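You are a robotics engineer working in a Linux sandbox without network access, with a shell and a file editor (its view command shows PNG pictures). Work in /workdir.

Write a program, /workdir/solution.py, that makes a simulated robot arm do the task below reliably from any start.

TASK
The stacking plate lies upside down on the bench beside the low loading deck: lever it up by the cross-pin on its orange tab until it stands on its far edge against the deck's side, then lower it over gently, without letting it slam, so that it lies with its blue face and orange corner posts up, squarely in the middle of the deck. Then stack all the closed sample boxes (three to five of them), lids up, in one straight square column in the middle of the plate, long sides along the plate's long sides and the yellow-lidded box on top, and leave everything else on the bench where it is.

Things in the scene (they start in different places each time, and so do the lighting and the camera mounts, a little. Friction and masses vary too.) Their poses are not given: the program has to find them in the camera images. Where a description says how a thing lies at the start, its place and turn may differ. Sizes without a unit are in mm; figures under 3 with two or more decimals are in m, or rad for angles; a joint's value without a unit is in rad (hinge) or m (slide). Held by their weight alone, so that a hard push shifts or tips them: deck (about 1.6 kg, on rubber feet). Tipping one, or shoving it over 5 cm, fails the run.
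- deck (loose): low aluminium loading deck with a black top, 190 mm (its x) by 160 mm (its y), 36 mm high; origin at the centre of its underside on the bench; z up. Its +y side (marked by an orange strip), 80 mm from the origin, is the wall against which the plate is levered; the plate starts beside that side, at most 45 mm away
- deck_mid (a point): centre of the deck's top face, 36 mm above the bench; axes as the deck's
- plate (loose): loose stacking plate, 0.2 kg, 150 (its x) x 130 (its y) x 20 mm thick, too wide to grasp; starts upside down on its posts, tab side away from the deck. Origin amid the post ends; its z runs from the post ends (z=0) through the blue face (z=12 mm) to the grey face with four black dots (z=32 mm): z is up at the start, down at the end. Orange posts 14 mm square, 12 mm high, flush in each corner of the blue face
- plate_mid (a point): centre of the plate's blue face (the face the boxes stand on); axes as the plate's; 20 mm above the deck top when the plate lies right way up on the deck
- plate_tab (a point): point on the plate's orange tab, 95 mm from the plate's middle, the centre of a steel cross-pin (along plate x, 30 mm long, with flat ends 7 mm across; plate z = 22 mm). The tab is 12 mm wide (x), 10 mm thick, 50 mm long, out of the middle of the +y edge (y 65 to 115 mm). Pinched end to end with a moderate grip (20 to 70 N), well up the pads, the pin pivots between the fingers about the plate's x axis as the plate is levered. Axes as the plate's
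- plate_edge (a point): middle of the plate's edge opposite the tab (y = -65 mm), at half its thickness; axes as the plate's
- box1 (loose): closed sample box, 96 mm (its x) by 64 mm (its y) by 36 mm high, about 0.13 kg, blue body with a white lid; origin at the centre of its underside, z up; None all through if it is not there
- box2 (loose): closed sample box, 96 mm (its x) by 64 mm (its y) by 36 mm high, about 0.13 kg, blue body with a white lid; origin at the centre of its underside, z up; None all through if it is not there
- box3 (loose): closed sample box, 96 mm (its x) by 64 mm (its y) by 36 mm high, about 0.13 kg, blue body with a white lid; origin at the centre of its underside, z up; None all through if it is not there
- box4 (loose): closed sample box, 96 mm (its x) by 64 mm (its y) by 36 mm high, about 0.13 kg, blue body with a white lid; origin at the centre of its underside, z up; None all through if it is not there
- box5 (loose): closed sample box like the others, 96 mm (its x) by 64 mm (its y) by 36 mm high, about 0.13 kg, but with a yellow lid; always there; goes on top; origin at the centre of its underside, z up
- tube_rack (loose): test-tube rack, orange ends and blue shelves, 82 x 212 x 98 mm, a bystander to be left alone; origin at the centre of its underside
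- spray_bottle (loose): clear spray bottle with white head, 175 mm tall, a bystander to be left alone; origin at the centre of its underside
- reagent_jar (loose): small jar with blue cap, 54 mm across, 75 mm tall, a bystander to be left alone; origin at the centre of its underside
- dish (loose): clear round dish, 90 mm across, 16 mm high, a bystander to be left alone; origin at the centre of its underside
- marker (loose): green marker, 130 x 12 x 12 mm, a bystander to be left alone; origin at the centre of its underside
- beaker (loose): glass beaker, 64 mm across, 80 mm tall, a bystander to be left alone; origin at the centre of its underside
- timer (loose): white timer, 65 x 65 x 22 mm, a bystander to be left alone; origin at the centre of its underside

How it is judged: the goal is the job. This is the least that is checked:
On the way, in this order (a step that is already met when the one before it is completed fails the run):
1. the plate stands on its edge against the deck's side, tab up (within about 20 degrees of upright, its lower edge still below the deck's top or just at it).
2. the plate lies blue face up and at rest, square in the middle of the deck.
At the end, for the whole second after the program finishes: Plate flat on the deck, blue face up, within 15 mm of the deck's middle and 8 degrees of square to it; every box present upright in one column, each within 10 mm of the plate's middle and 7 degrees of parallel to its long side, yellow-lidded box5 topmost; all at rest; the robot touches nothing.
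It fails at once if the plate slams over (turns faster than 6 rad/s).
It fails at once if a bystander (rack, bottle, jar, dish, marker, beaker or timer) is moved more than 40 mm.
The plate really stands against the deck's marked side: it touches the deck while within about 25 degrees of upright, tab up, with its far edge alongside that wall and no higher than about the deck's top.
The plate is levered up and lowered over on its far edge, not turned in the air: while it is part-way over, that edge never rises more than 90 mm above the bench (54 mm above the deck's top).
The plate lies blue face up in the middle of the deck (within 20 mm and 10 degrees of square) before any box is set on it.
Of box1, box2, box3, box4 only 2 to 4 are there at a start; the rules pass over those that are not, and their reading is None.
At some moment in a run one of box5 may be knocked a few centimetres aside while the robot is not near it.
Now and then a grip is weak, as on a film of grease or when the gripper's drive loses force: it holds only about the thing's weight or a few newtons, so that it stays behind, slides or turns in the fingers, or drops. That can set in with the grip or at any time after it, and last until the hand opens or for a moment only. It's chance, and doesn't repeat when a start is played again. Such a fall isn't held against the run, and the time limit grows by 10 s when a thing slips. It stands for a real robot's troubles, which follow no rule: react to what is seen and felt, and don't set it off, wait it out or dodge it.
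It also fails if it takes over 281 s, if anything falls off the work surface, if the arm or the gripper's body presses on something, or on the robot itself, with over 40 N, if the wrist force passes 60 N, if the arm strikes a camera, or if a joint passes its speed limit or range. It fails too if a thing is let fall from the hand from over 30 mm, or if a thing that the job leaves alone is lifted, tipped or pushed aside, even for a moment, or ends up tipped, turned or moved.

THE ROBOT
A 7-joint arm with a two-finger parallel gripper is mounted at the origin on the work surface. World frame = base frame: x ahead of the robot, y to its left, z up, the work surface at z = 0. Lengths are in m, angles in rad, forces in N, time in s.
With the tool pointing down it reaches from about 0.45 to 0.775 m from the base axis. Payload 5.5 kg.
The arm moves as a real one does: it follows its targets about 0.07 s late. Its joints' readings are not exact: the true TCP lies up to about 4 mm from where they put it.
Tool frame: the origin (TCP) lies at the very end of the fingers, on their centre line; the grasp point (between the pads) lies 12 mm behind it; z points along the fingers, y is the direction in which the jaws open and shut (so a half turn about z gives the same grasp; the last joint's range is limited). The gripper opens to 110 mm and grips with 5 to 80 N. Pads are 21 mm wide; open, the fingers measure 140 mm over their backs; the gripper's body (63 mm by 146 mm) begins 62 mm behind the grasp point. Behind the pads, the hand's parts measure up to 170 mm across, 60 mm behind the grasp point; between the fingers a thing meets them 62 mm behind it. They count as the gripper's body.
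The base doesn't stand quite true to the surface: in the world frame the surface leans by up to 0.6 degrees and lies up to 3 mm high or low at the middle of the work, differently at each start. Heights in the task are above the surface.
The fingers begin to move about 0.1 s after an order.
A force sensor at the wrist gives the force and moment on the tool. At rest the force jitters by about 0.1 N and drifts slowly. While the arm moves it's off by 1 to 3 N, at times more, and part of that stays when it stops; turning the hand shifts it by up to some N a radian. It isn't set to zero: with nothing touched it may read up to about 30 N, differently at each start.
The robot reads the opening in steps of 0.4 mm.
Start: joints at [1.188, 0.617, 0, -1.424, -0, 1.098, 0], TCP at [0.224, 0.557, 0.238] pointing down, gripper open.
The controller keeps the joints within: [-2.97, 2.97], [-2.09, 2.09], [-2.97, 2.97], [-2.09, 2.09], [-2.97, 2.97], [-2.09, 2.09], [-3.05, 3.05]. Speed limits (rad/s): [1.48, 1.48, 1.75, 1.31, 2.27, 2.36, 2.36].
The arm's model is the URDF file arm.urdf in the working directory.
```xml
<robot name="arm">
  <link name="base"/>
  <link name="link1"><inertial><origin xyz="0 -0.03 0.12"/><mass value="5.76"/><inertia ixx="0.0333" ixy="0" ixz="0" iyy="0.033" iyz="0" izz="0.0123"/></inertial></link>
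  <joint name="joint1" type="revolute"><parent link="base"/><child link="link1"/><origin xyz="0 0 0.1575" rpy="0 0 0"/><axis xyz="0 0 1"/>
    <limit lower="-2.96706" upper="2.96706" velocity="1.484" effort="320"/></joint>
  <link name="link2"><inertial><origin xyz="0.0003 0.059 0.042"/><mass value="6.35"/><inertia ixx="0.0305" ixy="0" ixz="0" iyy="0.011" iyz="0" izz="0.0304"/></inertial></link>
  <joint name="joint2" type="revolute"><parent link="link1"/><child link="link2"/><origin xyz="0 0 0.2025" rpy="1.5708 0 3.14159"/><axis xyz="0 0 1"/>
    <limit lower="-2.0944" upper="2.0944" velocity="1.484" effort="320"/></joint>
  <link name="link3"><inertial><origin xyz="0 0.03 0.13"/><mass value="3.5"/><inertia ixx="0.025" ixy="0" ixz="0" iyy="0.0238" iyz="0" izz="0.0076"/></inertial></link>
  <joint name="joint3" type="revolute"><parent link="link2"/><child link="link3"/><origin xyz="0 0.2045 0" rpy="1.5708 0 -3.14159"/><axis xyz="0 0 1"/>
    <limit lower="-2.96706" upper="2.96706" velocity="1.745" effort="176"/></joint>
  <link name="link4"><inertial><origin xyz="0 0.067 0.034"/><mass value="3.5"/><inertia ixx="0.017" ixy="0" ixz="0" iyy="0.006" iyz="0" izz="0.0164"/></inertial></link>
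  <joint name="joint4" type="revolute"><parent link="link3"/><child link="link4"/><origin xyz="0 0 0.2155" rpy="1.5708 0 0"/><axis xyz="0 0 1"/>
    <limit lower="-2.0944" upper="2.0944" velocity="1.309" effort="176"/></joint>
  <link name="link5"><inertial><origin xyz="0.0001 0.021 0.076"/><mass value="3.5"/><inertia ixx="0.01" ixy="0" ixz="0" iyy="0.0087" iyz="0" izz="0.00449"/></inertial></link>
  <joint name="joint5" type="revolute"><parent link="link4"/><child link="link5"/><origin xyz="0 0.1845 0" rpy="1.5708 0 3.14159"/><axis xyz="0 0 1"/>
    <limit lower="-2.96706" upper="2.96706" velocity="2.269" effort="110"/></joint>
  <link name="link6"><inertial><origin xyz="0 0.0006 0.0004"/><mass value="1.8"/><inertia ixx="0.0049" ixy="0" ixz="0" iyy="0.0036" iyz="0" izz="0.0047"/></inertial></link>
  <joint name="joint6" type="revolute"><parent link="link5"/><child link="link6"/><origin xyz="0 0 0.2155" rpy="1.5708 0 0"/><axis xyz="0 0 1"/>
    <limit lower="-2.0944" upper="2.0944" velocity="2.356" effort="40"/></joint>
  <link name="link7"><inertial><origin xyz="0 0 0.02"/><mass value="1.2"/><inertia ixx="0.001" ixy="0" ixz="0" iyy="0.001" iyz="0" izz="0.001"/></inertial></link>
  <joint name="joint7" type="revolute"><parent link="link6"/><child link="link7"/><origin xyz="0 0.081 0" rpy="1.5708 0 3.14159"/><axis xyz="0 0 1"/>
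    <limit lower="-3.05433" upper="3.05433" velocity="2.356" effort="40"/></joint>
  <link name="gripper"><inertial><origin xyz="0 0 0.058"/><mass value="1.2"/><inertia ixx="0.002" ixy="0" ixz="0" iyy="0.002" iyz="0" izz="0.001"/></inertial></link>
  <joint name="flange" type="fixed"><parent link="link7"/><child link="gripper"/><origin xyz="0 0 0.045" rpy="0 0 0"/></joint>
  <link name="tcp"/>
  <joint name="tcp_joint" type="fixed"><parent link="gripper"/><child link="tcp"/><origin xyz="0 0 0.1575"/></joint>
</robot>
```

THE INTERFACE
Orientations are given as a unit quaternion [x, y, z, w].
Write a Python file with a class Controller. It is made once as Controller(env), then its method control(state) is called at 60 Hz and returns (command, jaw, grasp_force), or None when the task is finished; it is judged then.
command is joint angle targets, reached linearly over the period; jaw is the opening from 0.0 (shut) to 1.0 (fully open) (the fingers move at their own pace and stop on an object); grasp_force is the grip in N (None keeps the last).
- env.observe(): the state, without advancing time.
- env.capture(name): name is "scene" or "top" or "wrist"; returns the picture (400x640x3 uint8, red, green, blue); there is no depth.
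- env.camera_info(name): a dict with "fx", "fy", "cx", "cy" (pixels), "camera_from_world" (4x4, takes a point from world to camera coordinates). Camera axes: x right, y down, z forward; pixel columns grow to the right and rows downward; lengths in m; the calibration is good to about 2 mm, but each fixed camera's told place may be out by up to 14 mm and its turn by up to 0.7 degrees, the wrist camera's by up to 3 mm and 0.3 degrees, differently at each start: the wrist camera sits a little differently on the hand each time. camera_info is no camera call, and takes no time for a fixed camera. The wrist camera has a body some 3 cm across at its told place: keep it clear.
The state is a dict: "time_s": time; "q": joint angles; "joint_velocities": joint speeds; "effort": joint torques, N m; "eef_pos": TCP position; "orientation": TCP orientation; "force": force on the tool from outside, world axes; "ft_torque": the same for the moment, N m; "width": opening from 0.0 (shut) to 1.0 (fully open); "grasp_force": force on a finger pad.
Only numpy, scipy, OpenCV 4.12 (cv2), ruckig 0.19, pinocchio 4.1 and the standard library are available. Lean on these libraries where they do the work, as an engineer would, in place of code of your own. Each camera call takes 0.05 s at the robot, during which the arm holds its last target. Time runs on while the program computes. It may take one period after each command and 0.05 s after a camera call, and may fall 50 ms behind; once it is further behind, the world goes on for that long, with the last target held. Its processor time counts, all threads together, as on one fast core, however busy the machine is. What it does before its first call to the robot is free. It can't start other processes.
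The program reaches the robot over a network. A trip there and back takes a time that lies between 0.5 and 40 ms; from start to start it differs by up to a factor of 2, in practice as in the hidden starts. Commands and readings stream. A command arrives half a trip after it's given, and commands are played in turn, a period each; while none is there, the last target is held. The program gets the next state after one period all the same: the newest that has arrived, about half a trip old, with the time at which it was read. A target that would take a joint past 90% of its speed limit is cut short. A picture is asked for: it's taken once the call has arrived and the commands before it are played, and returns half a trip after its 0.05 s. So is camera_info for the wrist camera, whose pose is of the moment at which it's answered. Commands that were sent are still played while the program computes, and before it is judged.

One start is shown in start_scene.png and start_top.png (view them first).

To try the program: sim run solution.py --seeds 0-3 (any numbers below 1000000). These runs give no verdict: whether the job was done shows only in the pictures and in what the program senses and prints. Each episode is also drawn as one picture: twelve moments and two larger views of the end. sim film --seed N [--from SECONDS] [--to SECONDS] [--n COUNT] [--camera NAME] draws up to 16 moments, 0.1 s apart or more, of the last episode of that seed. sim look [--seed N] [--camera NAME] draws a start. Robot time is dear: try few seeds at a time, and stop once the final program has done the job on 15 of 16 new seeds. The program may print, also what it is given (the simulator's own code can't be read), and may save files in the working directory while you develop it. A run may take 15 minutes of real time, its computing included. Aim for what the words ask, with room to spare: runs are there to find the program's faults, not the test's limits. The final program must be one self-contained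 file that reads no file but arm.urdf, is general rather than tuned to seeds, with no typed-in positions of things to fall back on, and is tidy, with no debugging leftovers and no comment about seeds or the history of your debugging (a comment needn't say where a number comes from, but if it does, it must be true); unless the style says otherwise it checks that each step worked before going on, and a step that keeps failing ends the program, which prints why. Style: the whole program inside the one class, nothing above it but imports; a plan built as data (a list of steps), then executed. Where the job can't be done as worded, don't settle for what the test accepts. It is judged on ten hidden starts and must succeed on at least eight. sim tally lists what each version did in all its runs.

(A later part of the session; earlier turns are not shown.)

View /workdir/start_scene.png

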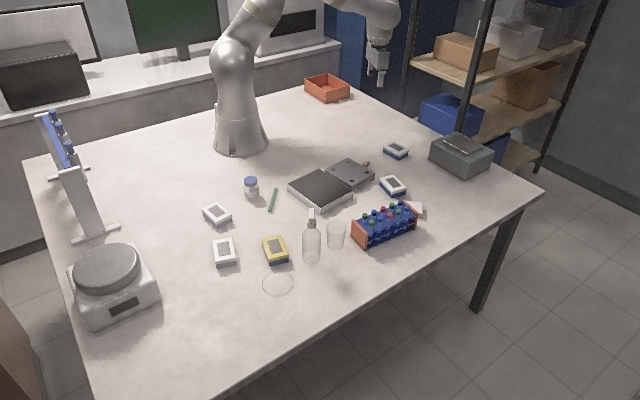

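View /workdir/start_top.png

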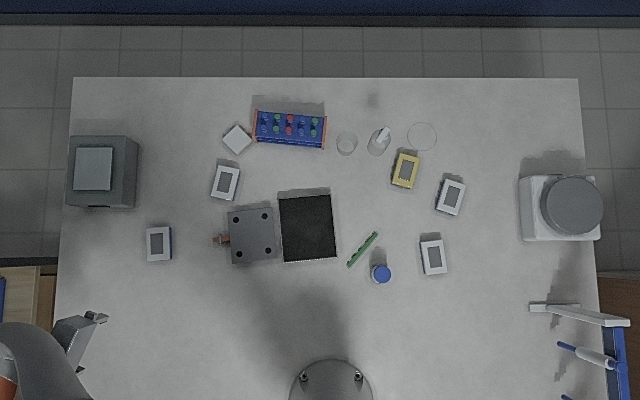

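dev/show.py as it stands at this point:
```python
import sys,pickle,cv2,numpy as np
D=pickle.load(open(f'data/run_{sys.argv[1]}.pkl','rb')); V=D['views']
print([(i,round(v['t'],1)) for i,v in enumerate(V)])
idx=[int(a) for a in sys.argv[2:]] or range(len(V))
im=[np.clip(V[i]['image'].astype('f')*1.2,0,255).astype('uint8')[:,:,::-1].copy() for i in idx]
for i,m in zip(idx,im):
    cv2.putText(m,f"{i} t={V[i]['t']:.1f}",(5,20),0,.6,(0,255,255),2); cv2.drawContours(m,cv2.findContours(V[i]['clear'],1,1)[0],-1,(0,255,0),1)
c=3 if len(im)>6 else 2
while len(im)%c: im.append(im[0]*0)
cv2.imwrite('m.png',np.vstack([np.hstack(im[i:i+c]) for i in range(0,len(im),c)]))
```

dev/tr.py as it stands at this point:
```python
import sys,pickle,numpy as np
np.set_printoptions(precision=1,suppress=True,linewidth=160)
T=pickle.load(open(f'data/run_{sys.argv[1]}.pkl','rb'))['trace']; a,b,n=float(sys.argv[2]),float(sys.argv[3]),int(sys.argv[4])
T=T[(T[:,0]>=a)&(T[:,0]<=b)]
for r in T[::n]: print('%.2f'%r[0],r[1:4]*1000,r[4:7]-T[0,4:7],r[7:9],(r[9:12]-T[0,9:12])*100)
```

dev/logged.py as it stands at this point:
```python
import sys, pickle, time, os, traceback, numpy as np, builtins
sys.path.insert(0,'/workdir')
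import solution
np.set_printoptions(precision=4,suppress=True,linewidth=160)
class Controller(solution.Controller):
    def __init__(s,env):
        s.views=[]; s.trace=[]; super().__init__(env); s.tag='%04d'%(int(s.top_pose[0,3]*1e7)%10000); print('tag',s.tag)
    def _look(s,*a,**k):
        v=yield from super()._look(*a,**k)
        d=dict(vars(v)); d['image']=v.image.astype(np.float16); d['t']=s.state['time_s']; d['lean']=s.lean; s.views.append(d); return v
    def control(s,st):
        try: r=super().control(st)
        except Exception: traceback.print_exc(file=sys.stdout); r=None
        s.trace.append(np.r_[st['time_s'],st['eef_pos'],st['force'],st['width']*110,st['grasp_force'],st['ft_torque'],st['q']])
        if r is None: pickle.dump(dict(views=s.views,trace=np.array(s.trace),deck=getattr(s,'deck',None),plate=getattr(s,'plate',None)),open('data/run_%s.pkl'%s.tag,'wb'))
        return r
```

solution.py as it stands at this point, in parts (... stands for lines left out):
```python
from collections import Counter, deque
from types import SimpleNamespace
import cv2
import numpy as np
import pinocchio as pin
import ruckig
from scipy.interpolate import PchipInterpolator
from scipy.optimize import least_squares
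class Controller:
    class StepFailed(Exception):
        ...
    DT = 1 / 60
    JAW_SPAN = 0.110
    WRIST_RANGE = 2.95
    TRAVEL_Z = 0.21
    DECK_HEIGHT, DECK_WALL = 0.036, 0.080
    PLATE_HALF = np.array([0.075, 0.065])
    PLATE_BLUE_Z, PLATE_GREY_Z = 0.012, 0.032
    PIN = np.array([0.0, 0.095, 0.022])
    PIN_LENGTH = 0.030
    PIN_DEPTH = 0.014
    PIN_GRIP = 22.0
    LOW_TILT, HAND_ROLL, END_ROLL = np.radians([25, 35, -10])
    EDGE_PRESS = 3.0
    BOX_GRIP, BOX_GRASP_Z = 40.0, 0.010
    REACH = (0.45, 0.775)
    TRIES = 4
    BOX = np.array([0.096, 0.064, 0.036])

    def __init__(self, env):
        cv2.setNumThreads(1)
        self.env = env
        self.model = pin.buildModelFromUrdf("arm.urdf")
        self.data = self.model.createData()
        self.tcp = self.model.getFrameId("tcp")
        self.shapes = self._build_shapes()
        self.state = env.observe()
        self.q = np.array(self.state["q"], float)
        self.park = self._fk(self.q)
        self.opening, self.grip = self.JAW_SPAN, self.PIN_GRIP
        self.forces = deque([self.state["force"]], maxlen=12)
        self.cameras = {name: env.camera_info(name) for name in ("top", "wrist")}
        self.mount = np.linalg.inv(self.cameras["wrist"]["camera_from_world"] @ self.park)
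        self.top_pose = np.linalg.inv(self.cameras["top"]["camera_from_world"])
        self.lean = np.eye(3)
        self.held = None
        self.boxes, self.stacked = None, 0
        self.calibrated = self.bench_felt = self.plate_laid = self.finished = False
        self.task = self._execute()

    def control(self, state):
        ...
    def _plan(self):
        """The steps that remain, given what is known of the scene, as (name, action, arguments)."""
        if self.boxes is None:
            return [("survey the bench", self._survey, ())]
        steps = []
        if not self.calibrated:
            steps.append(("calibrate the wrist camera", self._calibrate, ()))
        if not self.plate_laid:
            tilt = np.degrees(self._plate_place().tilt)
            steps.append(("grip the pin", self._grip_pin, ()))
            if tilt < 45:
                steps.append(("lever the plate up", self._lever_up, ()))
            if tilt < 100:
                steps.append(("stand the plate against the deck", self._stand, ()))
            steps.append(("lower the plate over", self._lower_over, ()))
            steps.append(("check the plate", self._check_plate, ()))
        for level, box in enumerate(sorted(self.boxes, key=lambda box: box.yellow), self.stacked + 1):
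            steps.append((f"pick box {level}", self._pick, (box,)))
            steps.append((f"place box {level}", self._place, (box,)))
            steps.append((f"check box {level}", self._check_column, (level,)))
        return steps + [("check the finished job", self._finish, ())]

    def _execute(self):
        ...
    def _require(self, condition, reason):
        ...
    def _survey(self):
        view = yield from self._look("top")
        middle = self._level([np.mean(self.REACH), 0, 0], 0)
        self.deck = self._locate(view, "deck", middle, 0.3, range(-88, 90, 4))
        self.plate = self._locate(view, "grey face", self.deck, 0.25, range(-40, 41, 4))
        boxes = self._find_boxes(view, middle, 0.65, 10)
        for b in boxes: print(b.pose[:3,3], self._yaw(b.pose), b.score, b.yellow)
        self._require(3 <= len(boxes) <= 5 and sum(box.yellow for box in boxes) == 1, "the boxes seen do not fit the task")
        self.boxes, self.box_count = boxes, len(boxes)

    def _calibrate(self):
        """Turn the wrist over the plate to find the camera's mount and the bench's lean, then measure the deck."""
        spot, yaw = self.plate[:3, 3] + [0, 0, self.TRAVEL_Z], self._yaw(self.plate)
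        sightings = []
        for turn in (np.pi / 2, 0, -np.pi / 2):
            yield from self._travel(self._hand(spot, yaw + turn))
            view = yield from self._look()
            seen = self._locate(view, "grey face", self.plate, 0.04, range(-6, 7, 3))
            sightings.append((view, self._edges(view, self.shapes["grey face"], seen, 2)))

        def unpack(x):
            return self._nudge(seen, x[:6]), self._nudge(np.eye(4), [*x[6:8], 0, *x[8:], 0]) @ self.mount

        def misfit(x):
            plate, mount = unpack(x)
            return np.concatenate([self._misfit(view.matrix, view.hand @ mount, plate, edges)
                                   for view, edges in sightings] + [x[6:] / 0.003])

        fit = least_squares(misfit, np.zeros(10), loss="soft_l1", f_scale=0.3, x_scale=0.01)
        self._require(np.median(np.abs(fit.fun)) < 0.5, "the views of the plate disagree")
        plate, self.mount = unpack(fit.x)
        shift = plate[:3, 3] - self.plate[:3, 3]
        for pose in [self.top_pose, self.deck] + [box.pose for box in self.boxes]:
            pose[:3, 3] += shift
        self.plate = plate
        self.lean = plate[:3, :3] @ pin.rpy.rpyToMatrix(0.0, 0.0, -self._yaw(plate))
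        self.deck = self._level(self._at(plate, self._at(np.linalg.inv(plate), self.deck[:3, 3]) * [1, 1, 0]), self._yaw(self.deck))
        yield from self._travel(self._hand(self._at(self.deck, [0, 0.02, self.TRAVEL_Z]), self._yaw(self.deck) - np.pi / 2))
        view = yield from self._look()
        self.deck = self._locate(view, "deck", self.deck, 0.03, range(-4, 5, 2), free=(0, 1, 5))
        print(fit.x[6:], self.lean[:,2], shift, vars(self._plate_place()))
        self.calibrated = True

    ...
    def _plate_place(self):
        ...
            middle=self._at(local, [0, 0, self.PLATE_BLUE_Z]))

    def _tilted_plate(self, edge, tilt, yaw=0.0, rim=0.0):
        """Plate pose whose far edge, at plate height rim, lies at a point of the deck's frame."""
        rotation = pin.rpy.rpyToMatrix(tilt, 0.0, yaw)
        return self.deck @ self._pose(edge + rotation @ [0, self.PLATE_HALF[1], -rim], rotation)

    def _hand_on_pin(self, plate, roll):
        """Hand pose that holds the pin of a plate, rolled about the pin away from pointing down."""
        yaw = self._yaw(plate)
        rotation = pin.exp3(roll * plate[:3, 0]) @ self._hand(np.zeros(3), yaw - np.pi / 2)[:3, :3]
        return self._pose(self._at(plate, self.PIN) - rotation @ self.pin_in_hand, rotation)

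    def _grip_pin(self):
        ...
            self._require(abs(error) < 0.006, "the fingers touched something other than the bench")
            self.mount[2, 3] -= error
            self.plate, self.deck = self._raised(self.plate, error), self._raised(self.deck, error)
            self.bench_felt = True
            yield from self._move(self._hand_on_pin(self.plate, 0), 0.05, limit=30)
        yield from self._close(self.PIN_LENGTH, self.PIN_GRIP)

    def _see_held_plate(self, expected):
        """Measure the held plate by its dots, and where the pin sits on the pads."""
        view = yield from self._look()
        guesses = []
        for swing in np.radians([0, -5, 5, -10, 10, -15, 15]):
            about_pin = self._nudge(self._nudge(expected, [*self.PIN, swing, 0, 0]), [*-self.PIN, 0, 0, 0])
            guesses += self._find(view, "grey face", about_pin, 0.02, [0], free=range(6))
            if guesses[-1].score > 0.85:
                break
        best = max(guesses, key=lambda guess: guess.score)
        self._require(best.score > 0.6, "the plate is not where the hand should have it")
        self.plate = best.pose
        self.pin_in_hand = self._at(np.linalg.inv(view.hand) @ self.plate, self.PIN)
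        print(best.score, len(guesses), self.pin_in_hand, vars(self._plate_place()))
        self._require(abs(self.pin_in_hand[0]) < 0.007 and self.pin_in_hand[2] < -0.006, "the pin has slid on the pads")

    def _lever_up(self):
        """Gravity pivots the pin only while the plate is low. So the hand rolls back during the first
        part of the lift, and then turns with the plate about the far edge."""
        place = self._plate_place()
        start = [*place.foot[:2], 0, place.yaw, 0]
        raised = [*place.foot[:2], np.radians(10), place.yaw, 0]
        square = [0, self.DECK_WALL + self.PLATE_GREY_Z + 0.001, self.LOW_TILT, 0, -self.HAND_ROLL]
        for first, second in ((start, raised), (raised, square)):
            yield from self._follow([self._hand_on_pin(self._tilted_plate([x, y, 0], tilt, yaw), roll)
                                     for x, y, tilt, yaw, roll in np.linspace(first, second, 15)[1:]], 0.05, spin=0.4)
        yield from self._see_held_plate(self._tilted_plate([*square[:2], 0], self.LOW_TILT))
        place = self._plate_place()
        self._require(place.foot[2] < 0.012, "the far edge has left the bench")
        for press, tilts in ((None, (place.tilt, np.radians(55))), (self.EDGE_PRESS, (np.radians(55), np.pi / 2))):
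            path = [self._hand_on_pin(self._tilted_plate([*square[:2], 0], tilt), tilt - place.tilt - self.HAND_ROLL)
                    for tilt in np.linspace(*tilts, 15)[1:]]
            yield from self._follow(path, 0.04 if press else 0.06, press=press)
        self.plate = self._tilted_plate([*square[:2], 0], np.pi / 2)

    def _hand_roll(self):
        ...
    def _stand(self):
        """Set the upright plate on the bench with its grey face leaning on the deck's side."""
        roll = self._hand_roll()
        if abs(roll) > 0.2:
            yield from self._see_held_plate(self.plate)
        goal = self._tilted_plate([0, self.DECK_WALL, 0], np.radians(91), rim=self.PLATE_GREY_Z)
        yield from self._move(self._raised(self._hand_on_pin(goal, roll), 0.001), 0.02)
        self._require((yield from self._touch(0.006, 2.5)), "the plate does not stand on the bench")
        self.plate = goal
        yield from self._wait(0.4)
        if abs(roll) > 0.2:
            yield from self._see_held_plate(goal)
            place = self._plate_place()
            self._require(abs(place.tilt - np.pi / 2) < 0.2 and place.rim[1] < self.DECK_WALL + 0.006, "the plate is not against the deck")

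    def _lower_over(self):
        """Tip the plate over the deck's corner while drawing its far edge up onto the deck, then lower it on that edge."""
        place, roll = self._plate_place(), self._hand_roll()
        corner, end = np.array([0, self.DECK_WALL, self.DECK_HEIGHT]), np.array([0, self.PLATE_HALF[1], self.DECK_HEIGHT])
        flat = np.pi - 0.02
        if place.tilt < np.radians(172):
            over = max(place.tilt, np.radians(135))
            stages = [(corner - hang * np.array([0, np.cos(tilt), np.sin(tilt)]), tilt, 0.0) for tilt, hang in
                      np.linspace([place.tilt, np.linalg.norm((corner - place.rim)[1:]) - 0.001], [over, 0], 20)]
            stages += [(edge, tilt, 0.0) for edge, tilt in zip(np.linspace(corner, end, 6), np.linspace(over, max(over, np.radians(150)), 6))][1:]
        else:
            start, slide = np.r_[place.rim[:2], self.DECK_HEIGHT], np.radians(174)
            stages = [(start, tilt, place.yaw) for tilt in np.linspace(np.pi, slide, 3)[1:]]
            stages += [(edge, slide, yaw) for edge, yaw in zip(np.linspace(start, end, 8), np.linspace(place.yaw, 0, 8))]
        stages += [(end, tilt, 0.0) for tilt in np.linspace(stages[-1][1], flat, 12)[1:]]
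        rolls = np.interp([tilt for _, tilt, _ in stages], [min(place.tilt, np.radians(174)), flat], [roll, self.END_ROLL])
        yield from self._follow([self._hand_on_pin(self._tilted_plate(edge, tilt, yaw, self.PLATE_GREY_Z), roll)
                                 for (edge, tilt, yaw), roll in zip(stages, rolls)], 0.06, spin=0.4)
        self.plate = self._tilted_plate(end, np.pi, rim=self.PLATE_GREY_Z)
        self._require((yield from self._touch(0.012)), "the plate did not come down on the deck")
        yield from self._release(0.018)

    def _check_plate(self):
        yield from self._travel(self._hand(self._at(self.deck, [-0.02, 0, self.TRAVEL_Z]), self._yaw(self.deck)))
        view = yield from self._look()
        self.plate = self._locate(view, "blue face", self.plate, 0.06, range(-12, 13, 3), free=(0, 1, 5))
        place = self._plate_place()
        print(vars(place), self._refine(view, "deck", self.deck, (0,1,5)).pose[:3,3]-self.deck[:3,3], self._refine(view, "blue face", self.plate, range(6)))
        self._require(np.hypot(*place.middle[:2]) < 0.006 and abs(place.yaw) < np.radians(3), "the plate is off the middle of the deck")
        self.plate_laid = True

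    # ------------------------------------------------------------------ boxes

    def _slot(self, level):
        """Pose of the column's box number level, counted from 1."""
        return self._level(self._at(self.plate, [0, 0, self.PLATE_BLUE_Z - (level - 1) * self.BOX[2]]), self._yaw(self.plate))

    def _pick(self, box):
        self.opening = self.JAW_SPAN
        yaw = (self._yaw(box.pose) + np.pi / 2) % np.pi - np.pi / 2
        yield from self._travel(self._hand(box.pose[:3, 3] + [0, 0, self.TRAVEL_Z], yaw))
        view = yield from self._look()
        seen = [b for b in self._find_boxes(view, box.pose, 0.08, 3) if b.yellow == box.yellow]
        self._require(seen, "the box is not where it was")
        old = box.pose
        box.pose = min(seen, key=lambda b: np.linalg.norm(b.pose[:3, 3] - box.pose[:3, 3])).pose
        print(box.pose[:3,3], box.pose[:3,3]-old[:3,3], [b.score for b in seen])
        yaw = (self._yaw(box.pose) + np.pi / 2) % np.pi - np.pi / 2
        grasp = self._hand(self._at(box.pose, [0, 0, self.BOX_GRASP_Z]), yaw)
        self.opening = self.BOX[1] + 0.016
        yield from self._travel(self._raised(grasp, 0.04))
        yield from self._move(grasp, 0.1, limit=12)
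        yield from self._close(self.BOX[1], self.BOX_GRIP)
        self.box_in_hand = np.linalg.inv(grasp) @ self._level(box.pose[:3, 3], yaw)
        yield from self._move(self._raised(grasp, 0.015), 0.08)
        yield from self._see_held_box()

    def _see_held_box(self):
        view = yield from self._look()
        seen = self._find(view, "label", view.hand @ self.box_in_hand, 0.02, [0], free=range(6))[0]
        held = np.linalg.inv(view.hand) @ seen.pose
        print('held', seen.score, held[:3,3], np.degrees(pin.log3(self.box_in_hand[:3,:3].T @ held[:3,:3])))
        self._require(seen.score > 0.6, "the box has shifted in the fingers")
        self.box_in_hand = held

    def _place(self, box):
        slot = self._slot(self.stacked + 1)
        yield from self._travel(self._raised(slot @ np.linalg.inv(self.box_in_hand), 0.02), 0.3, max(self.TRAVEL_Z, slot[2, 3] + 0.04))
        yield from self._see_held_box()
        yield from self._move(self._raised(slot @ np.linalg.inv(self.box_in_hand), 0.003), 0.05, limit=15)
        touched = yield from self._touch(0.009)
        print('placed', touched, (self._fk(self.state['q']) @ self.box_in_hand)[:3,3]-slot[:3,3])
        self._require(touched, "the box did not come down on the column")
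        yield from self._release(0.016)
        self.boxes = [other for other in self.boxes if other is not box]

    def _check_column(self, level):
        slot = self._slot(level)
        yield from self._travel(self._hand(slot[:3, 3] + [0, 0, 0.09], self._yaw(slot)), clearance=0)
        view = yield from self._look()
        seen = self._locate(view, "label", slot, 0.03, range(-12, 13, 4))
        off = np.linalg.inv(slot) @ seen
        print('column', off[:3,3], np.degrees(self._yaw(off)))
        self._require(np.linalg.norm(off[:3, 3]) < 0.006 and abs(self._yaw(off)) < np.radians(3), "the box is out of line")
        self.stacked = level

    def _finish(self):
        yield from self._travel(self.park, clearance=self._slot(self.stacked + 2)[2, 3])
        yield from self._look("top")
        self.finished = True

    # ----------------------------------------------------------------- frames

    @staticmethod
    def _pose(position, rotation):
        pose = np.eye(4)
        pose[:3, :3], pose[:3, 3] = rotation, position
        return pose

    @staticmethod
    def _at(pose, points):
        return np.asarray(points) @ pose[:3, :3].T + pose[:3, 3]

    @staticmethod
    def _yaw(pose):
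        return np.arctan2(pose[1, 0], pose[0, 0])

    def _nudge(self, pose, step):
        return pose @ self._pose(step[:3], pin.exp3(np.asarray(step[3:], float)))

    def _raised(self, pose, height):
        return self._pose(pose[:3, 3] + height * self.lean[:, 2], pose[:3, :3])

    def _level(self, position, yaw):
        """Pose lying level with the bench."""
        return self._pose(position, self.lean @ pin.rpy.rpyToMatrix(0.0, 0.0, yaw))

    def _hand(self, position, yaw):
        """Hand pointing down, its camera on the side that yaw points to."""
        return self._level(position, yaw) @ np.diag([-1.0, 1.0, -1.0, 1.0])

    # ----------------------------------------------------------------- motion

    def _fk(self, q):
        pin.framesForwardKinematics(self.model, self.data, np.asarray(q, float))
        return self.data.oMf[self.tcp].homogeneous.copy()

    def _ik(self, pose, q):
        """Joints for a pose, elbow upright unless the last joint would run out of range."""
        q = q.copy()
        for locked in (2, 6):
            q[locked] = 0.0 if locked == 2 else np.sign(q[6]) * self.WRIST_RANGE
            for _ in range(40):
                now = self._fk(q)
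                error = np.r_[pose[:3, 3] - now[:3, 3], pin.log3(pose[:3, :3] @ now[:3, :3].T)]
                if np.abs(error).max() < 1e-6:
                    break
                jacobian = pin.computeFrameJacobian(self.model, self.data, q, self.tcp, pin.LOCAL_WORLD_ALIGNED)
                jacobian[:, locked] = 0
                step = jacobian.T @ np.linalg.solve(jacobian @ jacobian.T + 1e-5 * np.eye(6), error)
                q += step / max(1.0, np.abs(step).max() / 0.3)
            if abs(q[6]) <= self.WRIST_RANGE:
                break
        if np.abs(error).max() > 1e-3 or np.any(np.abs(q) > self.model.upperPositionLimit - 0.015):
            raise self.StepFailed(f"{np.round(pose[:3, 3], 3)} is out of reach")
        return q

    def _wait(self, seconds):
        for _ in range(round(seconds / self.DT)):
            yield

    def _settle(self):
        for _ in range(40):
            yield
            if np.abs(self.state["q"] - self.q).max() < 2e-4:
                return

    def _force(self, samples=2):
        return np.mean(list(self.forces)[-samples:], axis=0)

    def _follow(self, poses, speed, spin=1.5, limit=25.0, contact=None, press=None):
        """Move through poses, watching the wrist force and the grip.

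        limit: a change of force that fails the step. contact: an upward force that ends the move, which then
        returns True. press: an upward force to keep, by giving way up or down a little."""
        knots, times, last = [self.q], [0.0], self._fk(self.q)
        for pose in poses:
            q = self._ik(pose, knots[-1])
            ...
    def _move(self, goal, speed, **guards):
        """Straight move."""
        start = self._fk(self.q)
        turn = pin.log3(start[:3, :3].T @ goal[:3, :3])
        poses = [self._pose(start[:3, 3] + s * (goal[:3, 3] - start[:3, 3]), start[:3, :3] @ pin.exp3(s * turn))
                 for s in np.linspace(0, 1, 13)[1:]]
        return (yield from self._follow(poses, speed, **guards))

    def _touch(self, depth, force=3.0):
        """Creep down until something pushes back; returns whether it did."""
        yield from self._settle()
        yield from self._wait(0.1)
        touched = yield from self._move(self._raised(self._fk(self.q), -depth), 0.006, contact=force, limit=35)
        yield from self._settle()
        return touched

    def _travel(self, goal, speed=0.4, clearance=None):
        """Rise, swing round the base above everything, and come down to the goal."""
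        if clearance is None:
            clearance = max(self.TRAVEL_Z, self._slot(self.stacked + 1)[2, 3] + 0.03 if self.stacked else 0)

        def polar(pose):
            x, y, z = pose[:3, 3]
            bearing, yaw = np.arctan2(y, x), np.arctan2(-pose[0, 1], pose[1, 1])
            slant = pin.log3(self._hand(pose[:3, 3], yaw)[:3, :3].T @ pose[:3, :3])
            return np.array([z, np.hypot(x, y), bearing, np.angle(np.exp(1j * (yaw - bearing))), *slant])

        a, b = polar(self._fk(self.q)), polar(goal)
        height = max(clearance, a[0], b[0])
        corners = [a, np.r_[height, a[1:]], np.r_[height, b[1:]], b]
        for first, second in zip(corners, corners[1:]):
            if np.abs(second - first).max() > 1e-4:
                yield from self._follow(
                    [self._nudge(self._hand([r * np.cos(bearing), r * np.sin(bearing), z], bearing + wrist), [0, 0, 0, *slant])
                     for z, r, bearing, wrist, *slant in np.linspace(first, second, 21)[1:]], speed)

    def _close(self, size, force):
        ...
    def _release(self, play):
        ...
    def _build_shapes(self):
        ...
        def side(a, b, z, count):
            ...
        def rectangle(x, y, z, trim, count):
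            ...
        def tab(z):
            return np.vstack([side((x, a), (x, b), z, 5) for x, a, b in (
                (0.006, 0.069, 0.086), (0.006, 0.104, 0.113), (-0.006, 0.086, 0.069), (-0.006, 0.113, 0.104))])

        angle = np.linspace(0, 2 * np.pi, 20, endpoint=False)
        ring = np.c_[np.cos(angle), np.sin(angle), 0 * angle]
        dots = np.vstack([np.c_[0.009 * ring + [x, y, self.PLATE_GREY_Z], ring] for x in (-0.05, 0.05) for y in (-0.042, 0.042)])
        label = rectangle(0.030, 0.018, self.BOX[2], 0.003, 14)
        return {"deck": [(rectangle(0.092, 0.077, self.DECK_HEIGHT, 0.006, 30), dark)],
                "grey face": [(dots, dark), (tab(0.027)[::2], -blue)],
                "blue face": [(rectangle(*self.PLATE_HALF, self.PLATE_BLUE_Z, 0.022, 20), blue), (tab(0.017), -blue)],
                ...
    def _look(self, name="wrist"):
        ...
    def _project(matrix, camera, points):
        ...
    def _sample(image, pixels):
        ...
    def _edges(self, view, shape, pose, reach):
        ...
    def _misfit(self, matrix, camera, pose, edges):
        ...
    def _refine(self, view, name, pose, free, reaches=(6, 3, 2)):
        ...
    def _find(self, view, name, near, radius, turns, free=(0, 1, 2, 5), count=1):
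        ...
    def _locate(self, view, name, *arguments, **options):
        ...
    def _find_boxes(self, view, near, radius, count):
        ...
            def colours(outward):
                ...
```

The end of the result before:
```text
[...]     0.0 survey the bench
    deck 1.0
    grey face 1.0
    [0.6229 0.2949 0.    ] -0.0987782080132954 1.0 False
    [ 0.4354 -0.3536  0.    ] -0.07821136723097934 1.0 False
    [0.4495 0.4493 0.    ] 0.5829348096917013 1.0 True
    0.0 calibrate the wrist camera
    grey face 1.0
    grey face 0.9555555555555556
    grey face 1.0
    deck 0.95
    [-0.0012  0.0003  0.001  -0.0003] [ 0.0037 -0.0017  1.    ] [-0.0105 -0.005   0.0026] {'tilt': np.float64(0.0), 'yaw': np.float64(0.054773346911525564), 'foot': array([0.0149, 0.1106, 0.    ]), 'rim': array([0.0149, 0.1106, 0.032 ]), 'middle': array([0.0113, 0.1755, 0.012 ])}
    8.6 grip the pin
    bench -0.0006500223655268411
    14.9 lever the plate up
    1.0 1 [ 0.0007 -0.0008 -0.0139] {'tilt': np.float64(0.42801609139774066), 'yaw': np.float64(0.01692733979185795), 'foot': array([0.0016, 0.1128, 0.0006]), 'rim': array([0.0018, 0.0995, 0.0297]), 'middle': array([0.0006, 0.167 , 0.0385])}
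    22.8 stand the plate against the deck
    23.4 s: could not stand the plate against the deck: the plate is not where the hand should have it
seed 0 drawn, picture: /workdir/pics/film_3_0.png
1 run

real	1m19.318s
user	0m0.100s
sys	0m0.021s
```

```bash
cd /workdir; python dev/show.py 9871 5 6; python dev/tr.py 9871 14.5 25 10
```

View /workdir/m.png

```text
[(0, 0.0), (1, 3.9), (2, 5.6), (3, 7.4), (4, 8.6), (5, 18.1), (6, 23.4)]
14.50 [553.1 122.7  10.1] [0. 0. 0.] [38.9  0. ] [0. 0. 0.]
14.67 [553.1 122.7  10.1] [-0.  -0.2  0.1] [29. 22.] [-0.7 -0.2  1.1]
14.83 [553.1 122.7  10.1] [-0.1 -0.2  0. ] [29. 22.] [-0.8 -0.4  0.3]
15.00 [553.  122.7  10.1] [-0.  -0.2 -0. ] [29. 22.] [-0.5  0.2  0.9]
15.17 [553.  122.6  10.7] [-0.3  0.1 -1.1] [29. 22.] [-2.7 -1.3  0.9]
15.33 [552.9 122.   14.8] [-0.3  0.  -1.9] [29. 22.] [-0.9 -1.3  1.4]
15.50 [552.8 120.5  22.2] [ 0.2 -0.5 -0.5] [29. 22.] [ 1.9 -0.7  0.8]
15.67 [552.6 118.6  30.1] [ 1.  -0.2 -1.4] [29. 22.] [ 6.2 -1.   0. ]
15.83 [552.4 117.   35.7] [ 0.4  0.1 -1. ] [29. 22.] [ 7.3  0.1 -0.4]
16.00 [552.3 116.5  37.4] [ 0.  -0.  -1.2] [29. 22.] [ 9.2 -0.9  0.5]
16.17 [552.3 116.4  37.6] [ 0.  -0.3 -1.5] [29. 22.] [11.9 -3.2  1. ]
16.33 [551.9 115.6  39. ] [ 0.5 -0.5 -1.5] [29. 22.] [13.9 -3.8  2. ]
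16.50 [551.1 114.1  42.7] [ 0.2 -0.1 -1. ] [29. 22.] [26.8 -6.   2.8]
16.67 [550.1 112.1  47.1] [-0.1  0.4 -0.3] [29. 22.] [41.4 -7.7  3.2]
16.83 [549.1 109.9  51.5] [ 0.4  0.2 -0.8] [29. 22.] [56.  -9.7  4.7]
17.00 [548.  107.6  55.9] [ 0.  -0.3 -0.7] [29. 22.] [ 69.2 -11.8   5.1]
17.17 [546.9 105.2  60.3] [0.  0.3 0.3] [29. 22.] [ 83.5 -14.5   5.9]
17.33 [545.7 102.7  64.8] [ 0.2  0.1 -0.8] [29. 22.] [ 97.1 -17.    6.7]
17.50 [544.4 100.1  69.2] [ 0.1  0.6 -0.3] [29. 22.] [109.2 -19.4   7.6]
17.67 [543.1  97.5  73.5] [-0.6  0.9 -0.1] [29. 22.] [120.5 -21.1   7.4]
17.83 [542.1  95.5  76.8] [0.2 0.8 0.3] [29. 22.] [131.  -23.    7.8]
18.00 [541.8  94.8  78. ] [-0.   0.6  0.1] [29. 22.] [134.  -23.2   8.5]
18.22 [541.8  94.6  78.1] [0.2 0.3 0.3] [29. 22.] [134.2 -23.4   8.1]
18.38 [541.8  94.4  78.4] [0.5 0.9 0.2] [29. 22.] [137.4 -22.    5.5]
18.55 [542.   92.3  81.6] [-0.6  0.9  0.3] [29. 22.] [132.8 -21.    4.5]
18.72 [541.2  87.5  88.6] [ 0.4  0.6 -0.1] [29. 22.] [118.9 -17.5   4.3]
18.88 [540.1  81.5  96.6] [ 0.2  1.1 -0.1] [29. 22.] [105.7 -15.6   4.6]
19.05 [538.9  74.9 104.1] [-0.6 -0.4 -0.3] [29. 22.] [ 93.5 -13.7   3.6]
19.22 [537.6  67.9 111.1] [-1.1  0.3  0.6] [29. 22.] [ 80.6 -11.1   3. ]
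19.38 [536.2  60.5 117.6] [-0.3 -0.5 -1.7] [29. 22.] [66.6 -9.5  3.1]
19.55 [534.8  52.6 123.6] [-0.  -0.3 -1.9] [29. 22.] [51.7 -7.6  2.2]
19.72 [533.3  44.9 128.7] [-1.  -0.9 -1.1] [29. 22.] [33.6 -5.5  1.9]
19.88 [532.6  40.4 131.4] [-0.8 -1.1 -1.6] [29. 22.] [25.3 -4.4  1.2]
20.05 [532.4  39.6 131.9] [-0.2 -0.1 -1.6] [29. 22.] [27.5 -4.6  0.8]
20.22 [532.3  39.2 132. ] [-0.4  0.4 -1.5] [29. 22.] [29.1 -3.9  1.2]
20.38 [531.7  36.4 133.4] [ 0.2  0.5 -1.8] [29. 22.] [23.3 -2.9  1.2]
20.55 [530.7  31.  136. ] [-0.3 -0.2 -1.9] [29. 22.] [11.8 -1.6  0.9]
20.72 [529.6  25.  138.6] [-0.3 -0.5 -2.8] [29. 22.] [2.6 0.2 0.3]
20.88 [528.5  18.9 140.9] [ 0.4 -0.1 -2.1] [29. 22.] [-6.5  1.9 -1.2]
21.05 [527.2  12.7 142.9] [-0.6  0.3 -2. ] [29. 22.] [-14.9   5.1  -2.4]
21.22 [526.1   6.4 144.6] [ 1.1 -0.3 -1.4] [29. 22.] [-22.9   5.3  -3.8]
21.38 [524.9   0.  146. ] [-0.4  1.  -1.8] [29. 22.] [-26.9   8.2  -5.4]
21.55 [523.7  -6.4 147.2] [-0.9  1.5 -0.7] [29. 22.] [-29.8   8.9  -7.8]
21.72 [522.5 -12.8 148.1] [ 0.2  0.9 -0. ] [29. 22.] [-32.7  12.5  -9.4]
21.88 [521.3 -19.4 148.8] [0.5 0.8 0.5] [29. 22.] [-36.4  16.8 -10.4]
22.05 [520.  -25.9 149.2] [-0.   0.8  1. ] [29. 22.] [-39.5  23.3 -10.1]
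22.22 [518.8 -32.4 149.2] [-0.   0.6  1.1] [29. 22.] [-45.   28.  -10.1]
22.38 [517.6 -39.  149. ] [-0.4  1.3  1.1] [29. 22.] [-52.1  32.1  -8.9]
22.55 [516.6 -44.2 148.6] [-0.9  0.1  1.4] [29. 22.] [-55.2  37.5  -5.4]
22.72 [516.2 -46.2 148.4] [-0.6  0.3  1.8] [29. 22.] [-56.5  37.3  -6.1]
22.88 [516.2 -46.3 148.4] [-0.3  0.9  1. ] [29. 22.] [-61.1  36.1  -7.7]
23.05 [516.2 -46.3 148.4] [-0.3  0.8  1. ] [29. 22.] [-62.9  35.5  -7.7]
23.22 [516.2 -46.3 148.4] [-0.3  0.9  0.9] [29. 22.] [-62.8  35.2  -8. ]
23.38 [516.2 -46.3 148.4] [-0.2  0.8  0.9] [29. 22.] [-62.9  35.1  -8.2]
```

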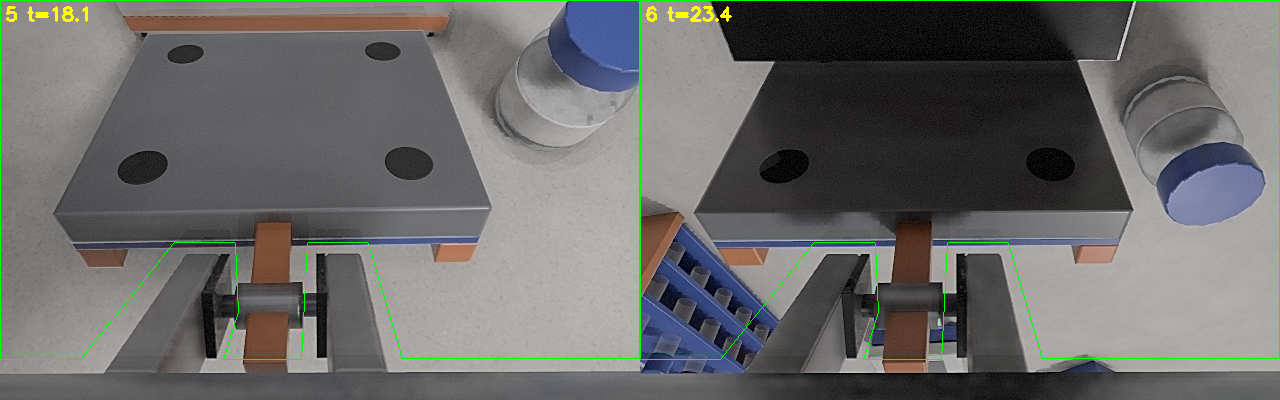

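```bash
cd /workdir; cat > dev/edit2.py <<'EOF'
s=open('solution.py').read()
def rep(a,b,n=1):
    global s
    assert s.count(a)>=1,a
    s=s.replace(a,b)
def between(a,b,new):
    global s
    i=s.index(a); j=s.index(b,i); s=s[:i]+new+s[j:]
rep('''        steps = []
        if not self.calibrated:''','''        if self.unsure:
            look = ("find the boxes", self._refind_boxes, ()) if self.plate_laid else ("find the plate", self._refind_plate, ())
            return [("let go", self._let_go, ()), look]
        steps = []
        if not self.calibrated:''')
rep('''                    return
                return
''','''                    return
                steps, self.unsure = [], self.calibrated
''')
rep("self.calibrated = self.bench_felt","self.unsure = self.calibrated = self.bench_felt")
rep("        self.held = None\n","        self.held = self.carried = None\n")
rep('''        self.boxes, self.box_count = boxes, len(boxes)
''','''        self.boxes, self.box_count = boxes, len(boxes)
        self.overview = view
''')
rep("def _see_held_plate(self, expected):","def _see_held_plate(self, face, expected):")
rep('self._find(view, "grey face", about_pin,','self._find(view, face, about_pin,')
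rep("self._see_held_plate(self._tilted",'self._see_held_plate("grey face", self._tilted')
rep("self._see_held_plate(self.plate)",'self._see_held_plate("upper grey face", self.plate)')
rep("self._see_held_plate(goal)",'self._see_held_plate("upper grey face", goal)')
rep('best.score > 0.6, "the plate is not where','best.score > 0.45, "the plate is not where')
rep('''                "blue face":''','''                "upper grey face": [(np.vstack([dots[dots[:, 1] > 0], side((0.075, -0.015), (0.075, 0.06), self.PLATE_GREY_Z, 20),
                                                side((-0.075, 0.06), (-0.075, -0.015), self.PLATE_GREY_Z, 20)]), dark),
                                    (tab(0.027)[tab(0.027)[:, 1] < 0.09], -blue)],
                "blue face":''')
rep('''        self.plate = self._locate(view, "blue face", self.plate, 0.06, range(-12, 13, 3), free=(0, 1, 5))
''','''        self.plate = self._locate(view, "blue face", self._laid_plate(), 0.06, range(-12, 13, 3), free=(0, 1, 5))
        self.deck = self._locate(view, "deck", self.deck, 0.02, range(-4, 5, 2), free=(0, 1, 5))
''')
rep(''', self._refine(view, "deck", self.deck, (0,1,5)).pose[:3,3]-self.deck[:3,3], self._refine(view, "blue face", self.plate, range(6)))''',')')
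rep("        self.plate = self._tilted_plate(end, np.pi, rim=self.PLATE_GREY_Z)\n","")
rep('''    def _hand_on_pin(''','''    def _laid_plate(self):
        return self._tilted_plate([0, self.PLATE_HALF[1], self.DECK_HEIGHT], np.pi, rim=self.PLATE_GREY_Z)

    def _hand_on_pin(''')
between("    def _pick(self","    def _see_held_box",'''    def _measure_box(self, box):
        """Look straight down on a box, which may have been moved, and update its pose."""
        self.opening = self.JAW_SPAN
        x, y, z = box.pose[:3, 3]
        outward = np.arctan2(y, x)
        yaw = outward + (self._yaw(box.pose) - outward + np.pi / 2) % np.pi - np.pi / 2
        spot = np.array([x, y]) * np.clip(np.hypot(x, y), self.REACH[0], self.REACH[1] - 0.03) / np.hypot(x, y)
        yield from self._travel(self._hand([*spot, max(self._clearance(), z + 0.12)], yaw))
        view = yield from self._look()
        for rise in (0, 0.02, 0.04, 0.06):
            seen = [other.pose for other in self._find_boxes(view, self._raised(box.pose, rise), 0.085, 3)
                    if other.yellow == box.yellow and not self._in_column(other.pose, self.stacked)]
            if seen:
                break
        self._require(seen, "the box is not where it was")
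        box.pose = min(seen, key=lambda pose: np.linalg.norm(pose[:3, 3] - box.pose[:3, 3]))
        free = self._refine(view, "label", box.pose, range(6))
        print(box.pose[:3,3], box.pose[:3,3]-[x,y,z], free.pose[:3,2])
        if free.score > 0.8 and free.pose[:3, 2] @ self.lean[:, 2] < np.cos(np.radians(6)):
            box.pose = free.pose

    def _in_column(self, pose, level):
        return level > 0 and np.linalg.norm(pose[:3, 3] - self._slot(level)[:3, 3]) < 0.015

    def _crowding(self, hand, opening, box):
        """Cost of putting the hand here: overlap with the known solids, and clutter under it in the top picture."""
        def block(*spans):
            return np.stack(np.meshgrid(*(np.linspace(*span) for span in spans)), -1).reshape(-1, 3)

        finger = block((-0.011, 0.011, 4), (opening / 2, opening / 2 + 0.016, 4), (-0.06, 0, 4))
        body = block((-0.032, 0.032, 5), (-0.08, 0.08, 11), (-0.13, -0.072, 3))
        camera = block((-0.018, 0.018, 4), (-0.018, 0.018, 4), (-0.018, 0.018, 3)) + self.mount[:3, 3]
        points = self._at(hand, np.vstack([finger, finger * [1, -1, 1], body, camera]))
        solids = [(other.pose, self.BOX) for other in self.boxes if other is not box]
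        solids += [(self.deck, [0.19, 0.16, self.DECK_HEIGHT]),
                   (self._raised(self._slot(1), -0.02), [*2 * self.PLATE_HALF, 0.02])]
        solids += [(self._slot(level + 1), self.BOX) for level in range(self.stacked)]
        overlap = 0.0
        for pose, size in solids:
            half = np.array(size) / 2
            gap = np.max(np.abs(self._at(np.linalg.inv(pose), points) - [0, 0, half[2]]) - half, axis=1)
            overlap += np.sum(np.maximum(0.003 - gap, 0)) / 0.003
        pixels = self._project(self.overview.matrix, self.overview.pose, points)[None]
        return overlap + 0.2 * np.sum(self._sample(self.clutter, pixels))

    def _choose_grasp(self, box):
        """The least crowded grasp on a box, as (hand pose, width of the box between the pads)."""
        options = []
        for quarter in range(4):
            width = self.BOX[1 - quarter % 2]
            hand = self._nudge(box.pose, [0, 0, self.BOX_GRASP_Z, 0, 0, quarter * np.pi / 2]) @ np.diag([-1.0, 1, -1, 1])
            inward = hand[:2, 0] @ hand[:2, 3] / np.linalg.norm(hand[:2, 3])
            cost = self._crowding(hand, min(width + self.BOX_PLAY, self.JAW_SPAN), box) + 4 * (quarter % 2) + 0.25 * inward
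            options.append((cost, hand, width))
        print('costs', [round(o[0],2) for o in options])
        return min(options, key=lambda option: option[0])[1:]

    def _pick(self, box):
        yield from self._measure_box(box)
        grasp, width = self._choose_grasp(box)
        self.opening = min(width + self.BOX_PLAY, self.JAW_SPAN)
        yield from self._travel(self._nudge(grasp, [0, 0, -0.04, 0, 0, 0]))
        yield from self._move(grasp, 0.08, limit=12)
        yield from self._close(width, self.BOX_GRIP)
        self.carried, self.box_in_hand = box, np.linalg.inv(grasp) @ box.pose
        yield from self._move(self._raised(grasp, 0.012), 0.08)
        yield from self._see_held_box()

''')
between("    def _place(self","    # ----------------------------------------------------------------- frames",'''    def _place(self, box):
        slot = self._slot(self.stacked + 1)
        slots = [slot, self._nudge(slot, [0, 0, 0, 0, 0, np.pi])]
        slot = min(slots, key=lambda pose: (pose @ np.linalg.inv(self.box_in_hand))[:2, 0] @ (self.deck[:2, 0] + 0.5 * self.deck[:2, 1]))
        yield from self._travel(self._raised(slot @ np.linalg.inv(self.box_in_hand), 0.018), 0.3)
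        yield from self._see_held_box()
        yield from self._move(self._raised(slot @ np.linalg.inv(self.box_in_hand), 0.003), 0.05, limit=15)
        self.carried = None
        touched = yield from self._touch(0.008)
        print('placed', touched, (self._fk(self.state['q']) @ self.box_in_hand)[:3,3]-slot[:3,3])
        yield from self._release(self.BOX_PLAY)

    def _see_column(self, levels):
        """Look down on the column; returns the level of its top box and that box, or 0 and None."""
        self.opening = self.JAW_SPAN
        top = self._slot(max(levels))
        yield from self._travel(self._hand(top[:3, 3] + [0, 0, 0.1], self._yaw(top)), clearance=0)
        view = yield from self._look()
        for level in levels:
            for box in self._find_boxes(view, self._slot(level), 0.05, 1):
                offset = self._at(np.linalg.inv(self._slot(level)), box.pose[:3, 3])
                turn = (self._yaw(box.pose) - self._yaw(top) + np.pi / 2) % np.pi - np.pi / 2
                print('column', level, offset, np.degrees(turn), box.score)
                if abs(offset[2]) < 0.012:
                    box.true = np.hypot(*offset[:2]) < 0.006 and abs(turn) < np.radians(4) and box.yellow == (level == self.box_count)
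                    return level, box
        return 0, None

    def _check_column(self, box, level):
        _, top = yield from self._see_column([level])
        self._require(top and top.true, "it is not sitting squarely on the column")
        self.boxes, self.stacked = [other for other in self.boxes if other is not box], level

    def _loose_boxes(self, view):
        """Boxes lying lid up in the top picture, other than the column."""
        column = self._project(view.matrix, view.pose, self._slot(self.column_top + 1)[:3, 3])
        return [box for box in self._find_boxes(view, self._level([np.mean(self.REACH), 0, self.deck[2, 3]], 0), 0.65, 10)
                if not self.column_top or np.linalg.norm(self._project(view.matrix, view.pose, self._at(box.pose, [0, 0, self.BOX[2]])) - column) > 18]

    def _finish(self):
        yield from self._travel(self.park)
        view = yield from self._look("top")
        self.column_top = self.stacked
        self._require(not self._loose_boxes(view), "a box is still on the bench")
        top = self._find_boxes(view, self._slot(self.stacked), 0.03, 1)
        print('final', [self._at(np.linalg.inv(self._slot(self.stacked)), b.pose[:3,3]) for b in top])
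        self._require(top and top[0].yellow and self._in_column(top[0].pose, self.stacked), "the yellow box is not on top of the column")
        self.finished = True

    # --------------------------------------------------------------- recovery

    def _let_go(self):
        """Set down whatever is still in the hand, open it, and rise."""
        yield from self._wait(0.3)
        if self.held is not None and self.state["width"] * self.JAW_SPAN > self.held - 0.005:
            if self.carried:
                yield from self._travel(self._raised(self.carried.pose @ np.linalg.inv(self.box_in_hand), 0.04), 0.3)
            yield from self._touch(self._fk(self.q)[2, 3] - self.deck[2, 3], speed=0.012)
        if self.held is not None:
            yield from self._release(self.BOX_PLAY)
        self.carried = None
        hand = self._fk(self.q)
        yield from self._move(self._raised(hand, max(0.0, self._clearance() - hand[2, 3])), 0.15, limit=40)

    def _refind_plate(self):
        """The plate lies either way up, or stands or leans at the deck's side."""
        self.opening, yaw = self.JAW_SPAN, self._yaw(self.deck)
        yield from self._travel(self._hand(self._at(self.deck, [-0.02, 0.09, self.TRAVEL_Z + 0.02]), yaw))
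        view = yield from self._look()
        matches = self._find(view, "grey face", self._tilted_plate([0, 0.115, 0], 0), 0.07, range(-30, 31, 3), free=(0, 1, 5))
        matches += self._find(view, "blue face", self._laid_plate(), 0.07, range(-21, 22, 3), free=(0, 1, 5))
        print([m.score for m in matches])
        if max(match.score for match in matches) < 0.8:
            hand = self._hand(self._at(self.deck, [0, 0.2, self.TRAVEL_Z]), yaw + np.pi / 2)
            yield from self._travel(self._nudge(hand, [0, 0, 0, 0, self.HAND_ROLL, 0]))
            view = yield from self._look()
            for tilt in np.radians(range(90, 170, 6)):
                rim = [0, self.DECK_WALL - self.DECK_HEIGHT / np.tan(tilt), 0]
                matches += self._find(view, "blue face", self._tilted_plate(rim, tilt, rim=self.PLATE_GREY_Z), 0.025, [0], free=range(6))
            print([m.score for m in matches])
        best = max(matches, key=lambda match: match.score)
        self._require(best.score > 0.6, "it is not in sight")
        self.plate, self.unsure = best.pose, False
        print(vars(self._plate_place()))

    def _refind_boxes(self):
        """Count the column again and find every other box."""
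        yield from self._travel(self._hand(self._slot(self.stacked + 1)[:3, 3] + [0, 0, 0.1], self._yaw(self.plate)))
        self.column_top, top = yield from self._see_column(range(min(self.stacked + 1, self.box_count), 0, -1))
        misplaced = [top] if top and not top.true else []
        self.stacked = self.column_top - len(misplaced)
        yield from self._travel(self.park)
        view = yield from self._look("top")
        self.boxes = misplaced + self._loose_boxes(view)
        self._require(self.stacked + len(self.boxes) == self.box_count, "not every box lies lid up in sight")
        self.unsure = False

''')
rep("self._check_column, (level,)","self._check_column, (box, level)")
rep("    BOX_GRIP, BOX_GRASP_Z = 40.0, 0.010","    BOX_GRIP, BOX_GRASP_Z, BOX_PLAY = 40.0, 0.010, 0.016")
rep('''        if clearance is None:
            clearance = max(self.TRAVEL_Z, self._slot(self.stacked + 1)[2, 3] + 0.03 if self.stacked else 0)

''','')
rep("height = max(clearance, a[0]","height = max(self._clearance() if clearance is None else clearance, a[0]")
rep('''    def _travel(''','''    def _clearance(self):
        """Height at which the fingertips pass over everything, the column with one more box included."""
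        return max(self.TRAVEL_Z, self._slot(min(self.stacked + 1, self.box_count) + 1)[2, 3] + 0.015 if self.plate_laid else 0)

    def _travel(''')
rep("def _touch(self, depth, force=3.0):","def _touch(self, depth, force=3.0, speed=0.006):")
rep("-depth), 0.006, contact","-depth), speed, contact")
rep('''        self.overview = view
''','''        self.overview, self.clutter = view, self._clutter(view)
''')
rep('''    def _calibrate(self):''','''    def _clutter(self, view):
        """Map (0 to 1) of where the top picture shows edges that are not those of a box."""
        grey = cv2.GaussianBlur(view.image.mean(axis=2), (0, 0), 1.0)
        edges = (np.hypot(*np.gradient(grey)) > 3).astype(np.float32)
        for box in self.boxes:
            corners = np.stack(np.meshgrid((-0.056, 0.056), (-0.04, 0.04), (0, self.BOX[2])), -1).reshape(-1, 3)
            pixels = self._project(view.matrix, view.pose, self._at(box.pose, corners))
            cv2.fillConvexPoly(edges, cv2.convexHull(np.rint(pixels).astype(np.int32)), 0)
        return cv2.GaussianBlur(edges, (0, 0), 1.5)

    def _calibrate(self):''')
open('solution.py','w').write(s)
EOF
python dev/edit2.py; time sim run dev/logged.py --seeds 0
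```

```text
seed 0: ran (82.47 s, 2.11 s of it while the program computed)
  peaks (forces smoothed over 0.04 s; joint_speed as a share of its limit): {'wrist_N': 14.28, 'joint_speed': 0.65}
  printed:
    tag 9871
    0.0 survey the bench
    deck 1.0
    grey face 1.0
    [0.6229 0.2949 0.    ] -0.0987782080132954 1.0 False
    [ 0.4354 -0.3536  0.    ] -0.07821136723097934 1.0 False
    [0.4495 0.4493 0.    ] 0.5829348096917013 1.0 True
    0.0 calibrate the wrist camera
    grey face 1.0
    grey face 0.9555555555555556
    grey face 1.0
    deck 0.9583333333333334
    [-0.0012  0.0003  0.001  -0.0003] [ 0.0036 -0.0018  1.    ] [-0.0105 -0.005   0.0026] {'tilt': np.float64(0.0), 'yaw': np.float64(0.054776083670541056), 'foot': array([0.0149, 0.1106, 0.    ]), 'rim': array([0.0149, 0.1106, 0.032 ]), 'middle': array([0.0113, 0.1755, 0.012 ])}
    8.3 grip the pin
    bench -0.0006717358011037937
    15.3 lever the plate up
    1.0 1 [ 0.0007 -0.0008 -0.0138] {'tilt': np.float64(0.42763619506079653), 'yaw': np.float64(0.01692841042401592), 'foot': array([0.0016, 0.1128, 0.0006]), 'rim': array([0.0018, 0.0995, 0.0297]), 'middle': array([0.0007, 0.1669, 0.0385])}
    23.1 stand the plate against the deck
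    0.8777777777777778 1 [ 0.0007 -0.0008 -0.0135] {'tilt': np.float64(1.572128449052058), 'yaw': np.float64(0.0021780161685103277), 'foot': array([ 0.001 ,  0.1135, -0.0015]), 'rim': array([ 0.0011,  0.0815, -0.0015]), 'middle': array([0.0006, 0.1015, 0.0635])}
    0.8777777777777778 1 [ 0.0007 -0.0008 -0.0135] {'tilt': np.float64(1.6021453032432644), 'yaw': np.float64(0.0007933446225441406), 'foot': array([ 0.0015,  0.1143, -0.0003]), 'rim': array([ 0.0015,  0.0823, -0.0013]), 'middle': array([0.0008, 0.1003, 0.0643])}
    25.9 lower the plate over
    32.5 check the plate
    blue face 0.9895833333333334
    deck 0.9736842105263158
    {'tilt': np.float64(3.141592653589793), 'yaw': np.float64(-0.00834965705024672), 'foot': array([0.0028, 0.0646, 0.068 ]), 'rim': array([0.0028, 0.0646, 0.036 ]), 'middle': array([ 0.0023, -0.0004,  0.056 ])}
    35.1 pick box 1
    [0.6114 0.2881 0.0037] [-0.001  -0.0018  0.0011] [ 0.008  -0.0057  1.    ]
    costs [np.float64(12.07), np.float64(11.53), np.float64(9.58), np.float64(14.8)]
    held 1.0 [-0.0012 -0.0007  0.0103] [-0.0484 -0.0687  0.0372]
    43.0 place box 1
    held 1.0 [-0.0007 -0.0006  0.0101] [-0.1842 -0.5272  0.006 ]
    placed True [-0.      0.      0.0006]
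    50.0 check box 1
    column 1 [ 0.0001 -0.0001  0.0001] 0.011586246640907424 1.0
    51.1 pick box 2
    [ 0.4269 -0.3563 -0.0025] [ 0.002   0.0023 -0.0051] [ 0.0387 -0.0235  0.999 ]
    costs [np.float64(9.84), np.float64(15.93), np.float64(10.39), np.float64(14.54)]
    held 0.9705882352941176 [-0.0005 -0.0006  0.0085] [ 0.1784  0.5877 -0.0239]
    56.4 place box 2
    held 0.9117647058823529 [-0.001  -0.0007  0.0085] [-0.2022 -0.5036  0.0853]
    placed True [ 0.     -0.     -0.0012]
    62.3 check box 2
    column 2 [-0.0002  0.0001 -0.0016] 0.009969204857393726 1.0
    63.3 pick box 3
    [0.4556 0.3916 0.004 ] [ 0.0166 -0.0527  0.0014] [ 0.0065 -0.016   0.9999]
    costs [np.float64(2.94), np.float64(10.28), np.float64(3.92), np.float64(10.24)]
    held 1.0 [ 0.0006 -0.0008  0.01  ] [-0.0459  0.2737  0.0706]
    69.7 place box 3
    held 0.9117647058823529 [ 0.0005 -0.0009  0.0099] [-0.0856  0.0421  0.0198]
    placed True [-0.     -0.     -0.0001]
    76.2 check box 3
    column 3 [-0.0001  0.0001 -0.0003] -0.007862392843609421 1.0
    77.2 check the finished job
    final [array([-0.0008, -0.0017, -0.    ])]
    Done: 3 boxes stacked on the plate.
seed 0 drawn, picture: /workdir/pics/film_4_0.png
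1 run

real	3m15.021s
user	0m0.075s
sys	0m0.037s
```

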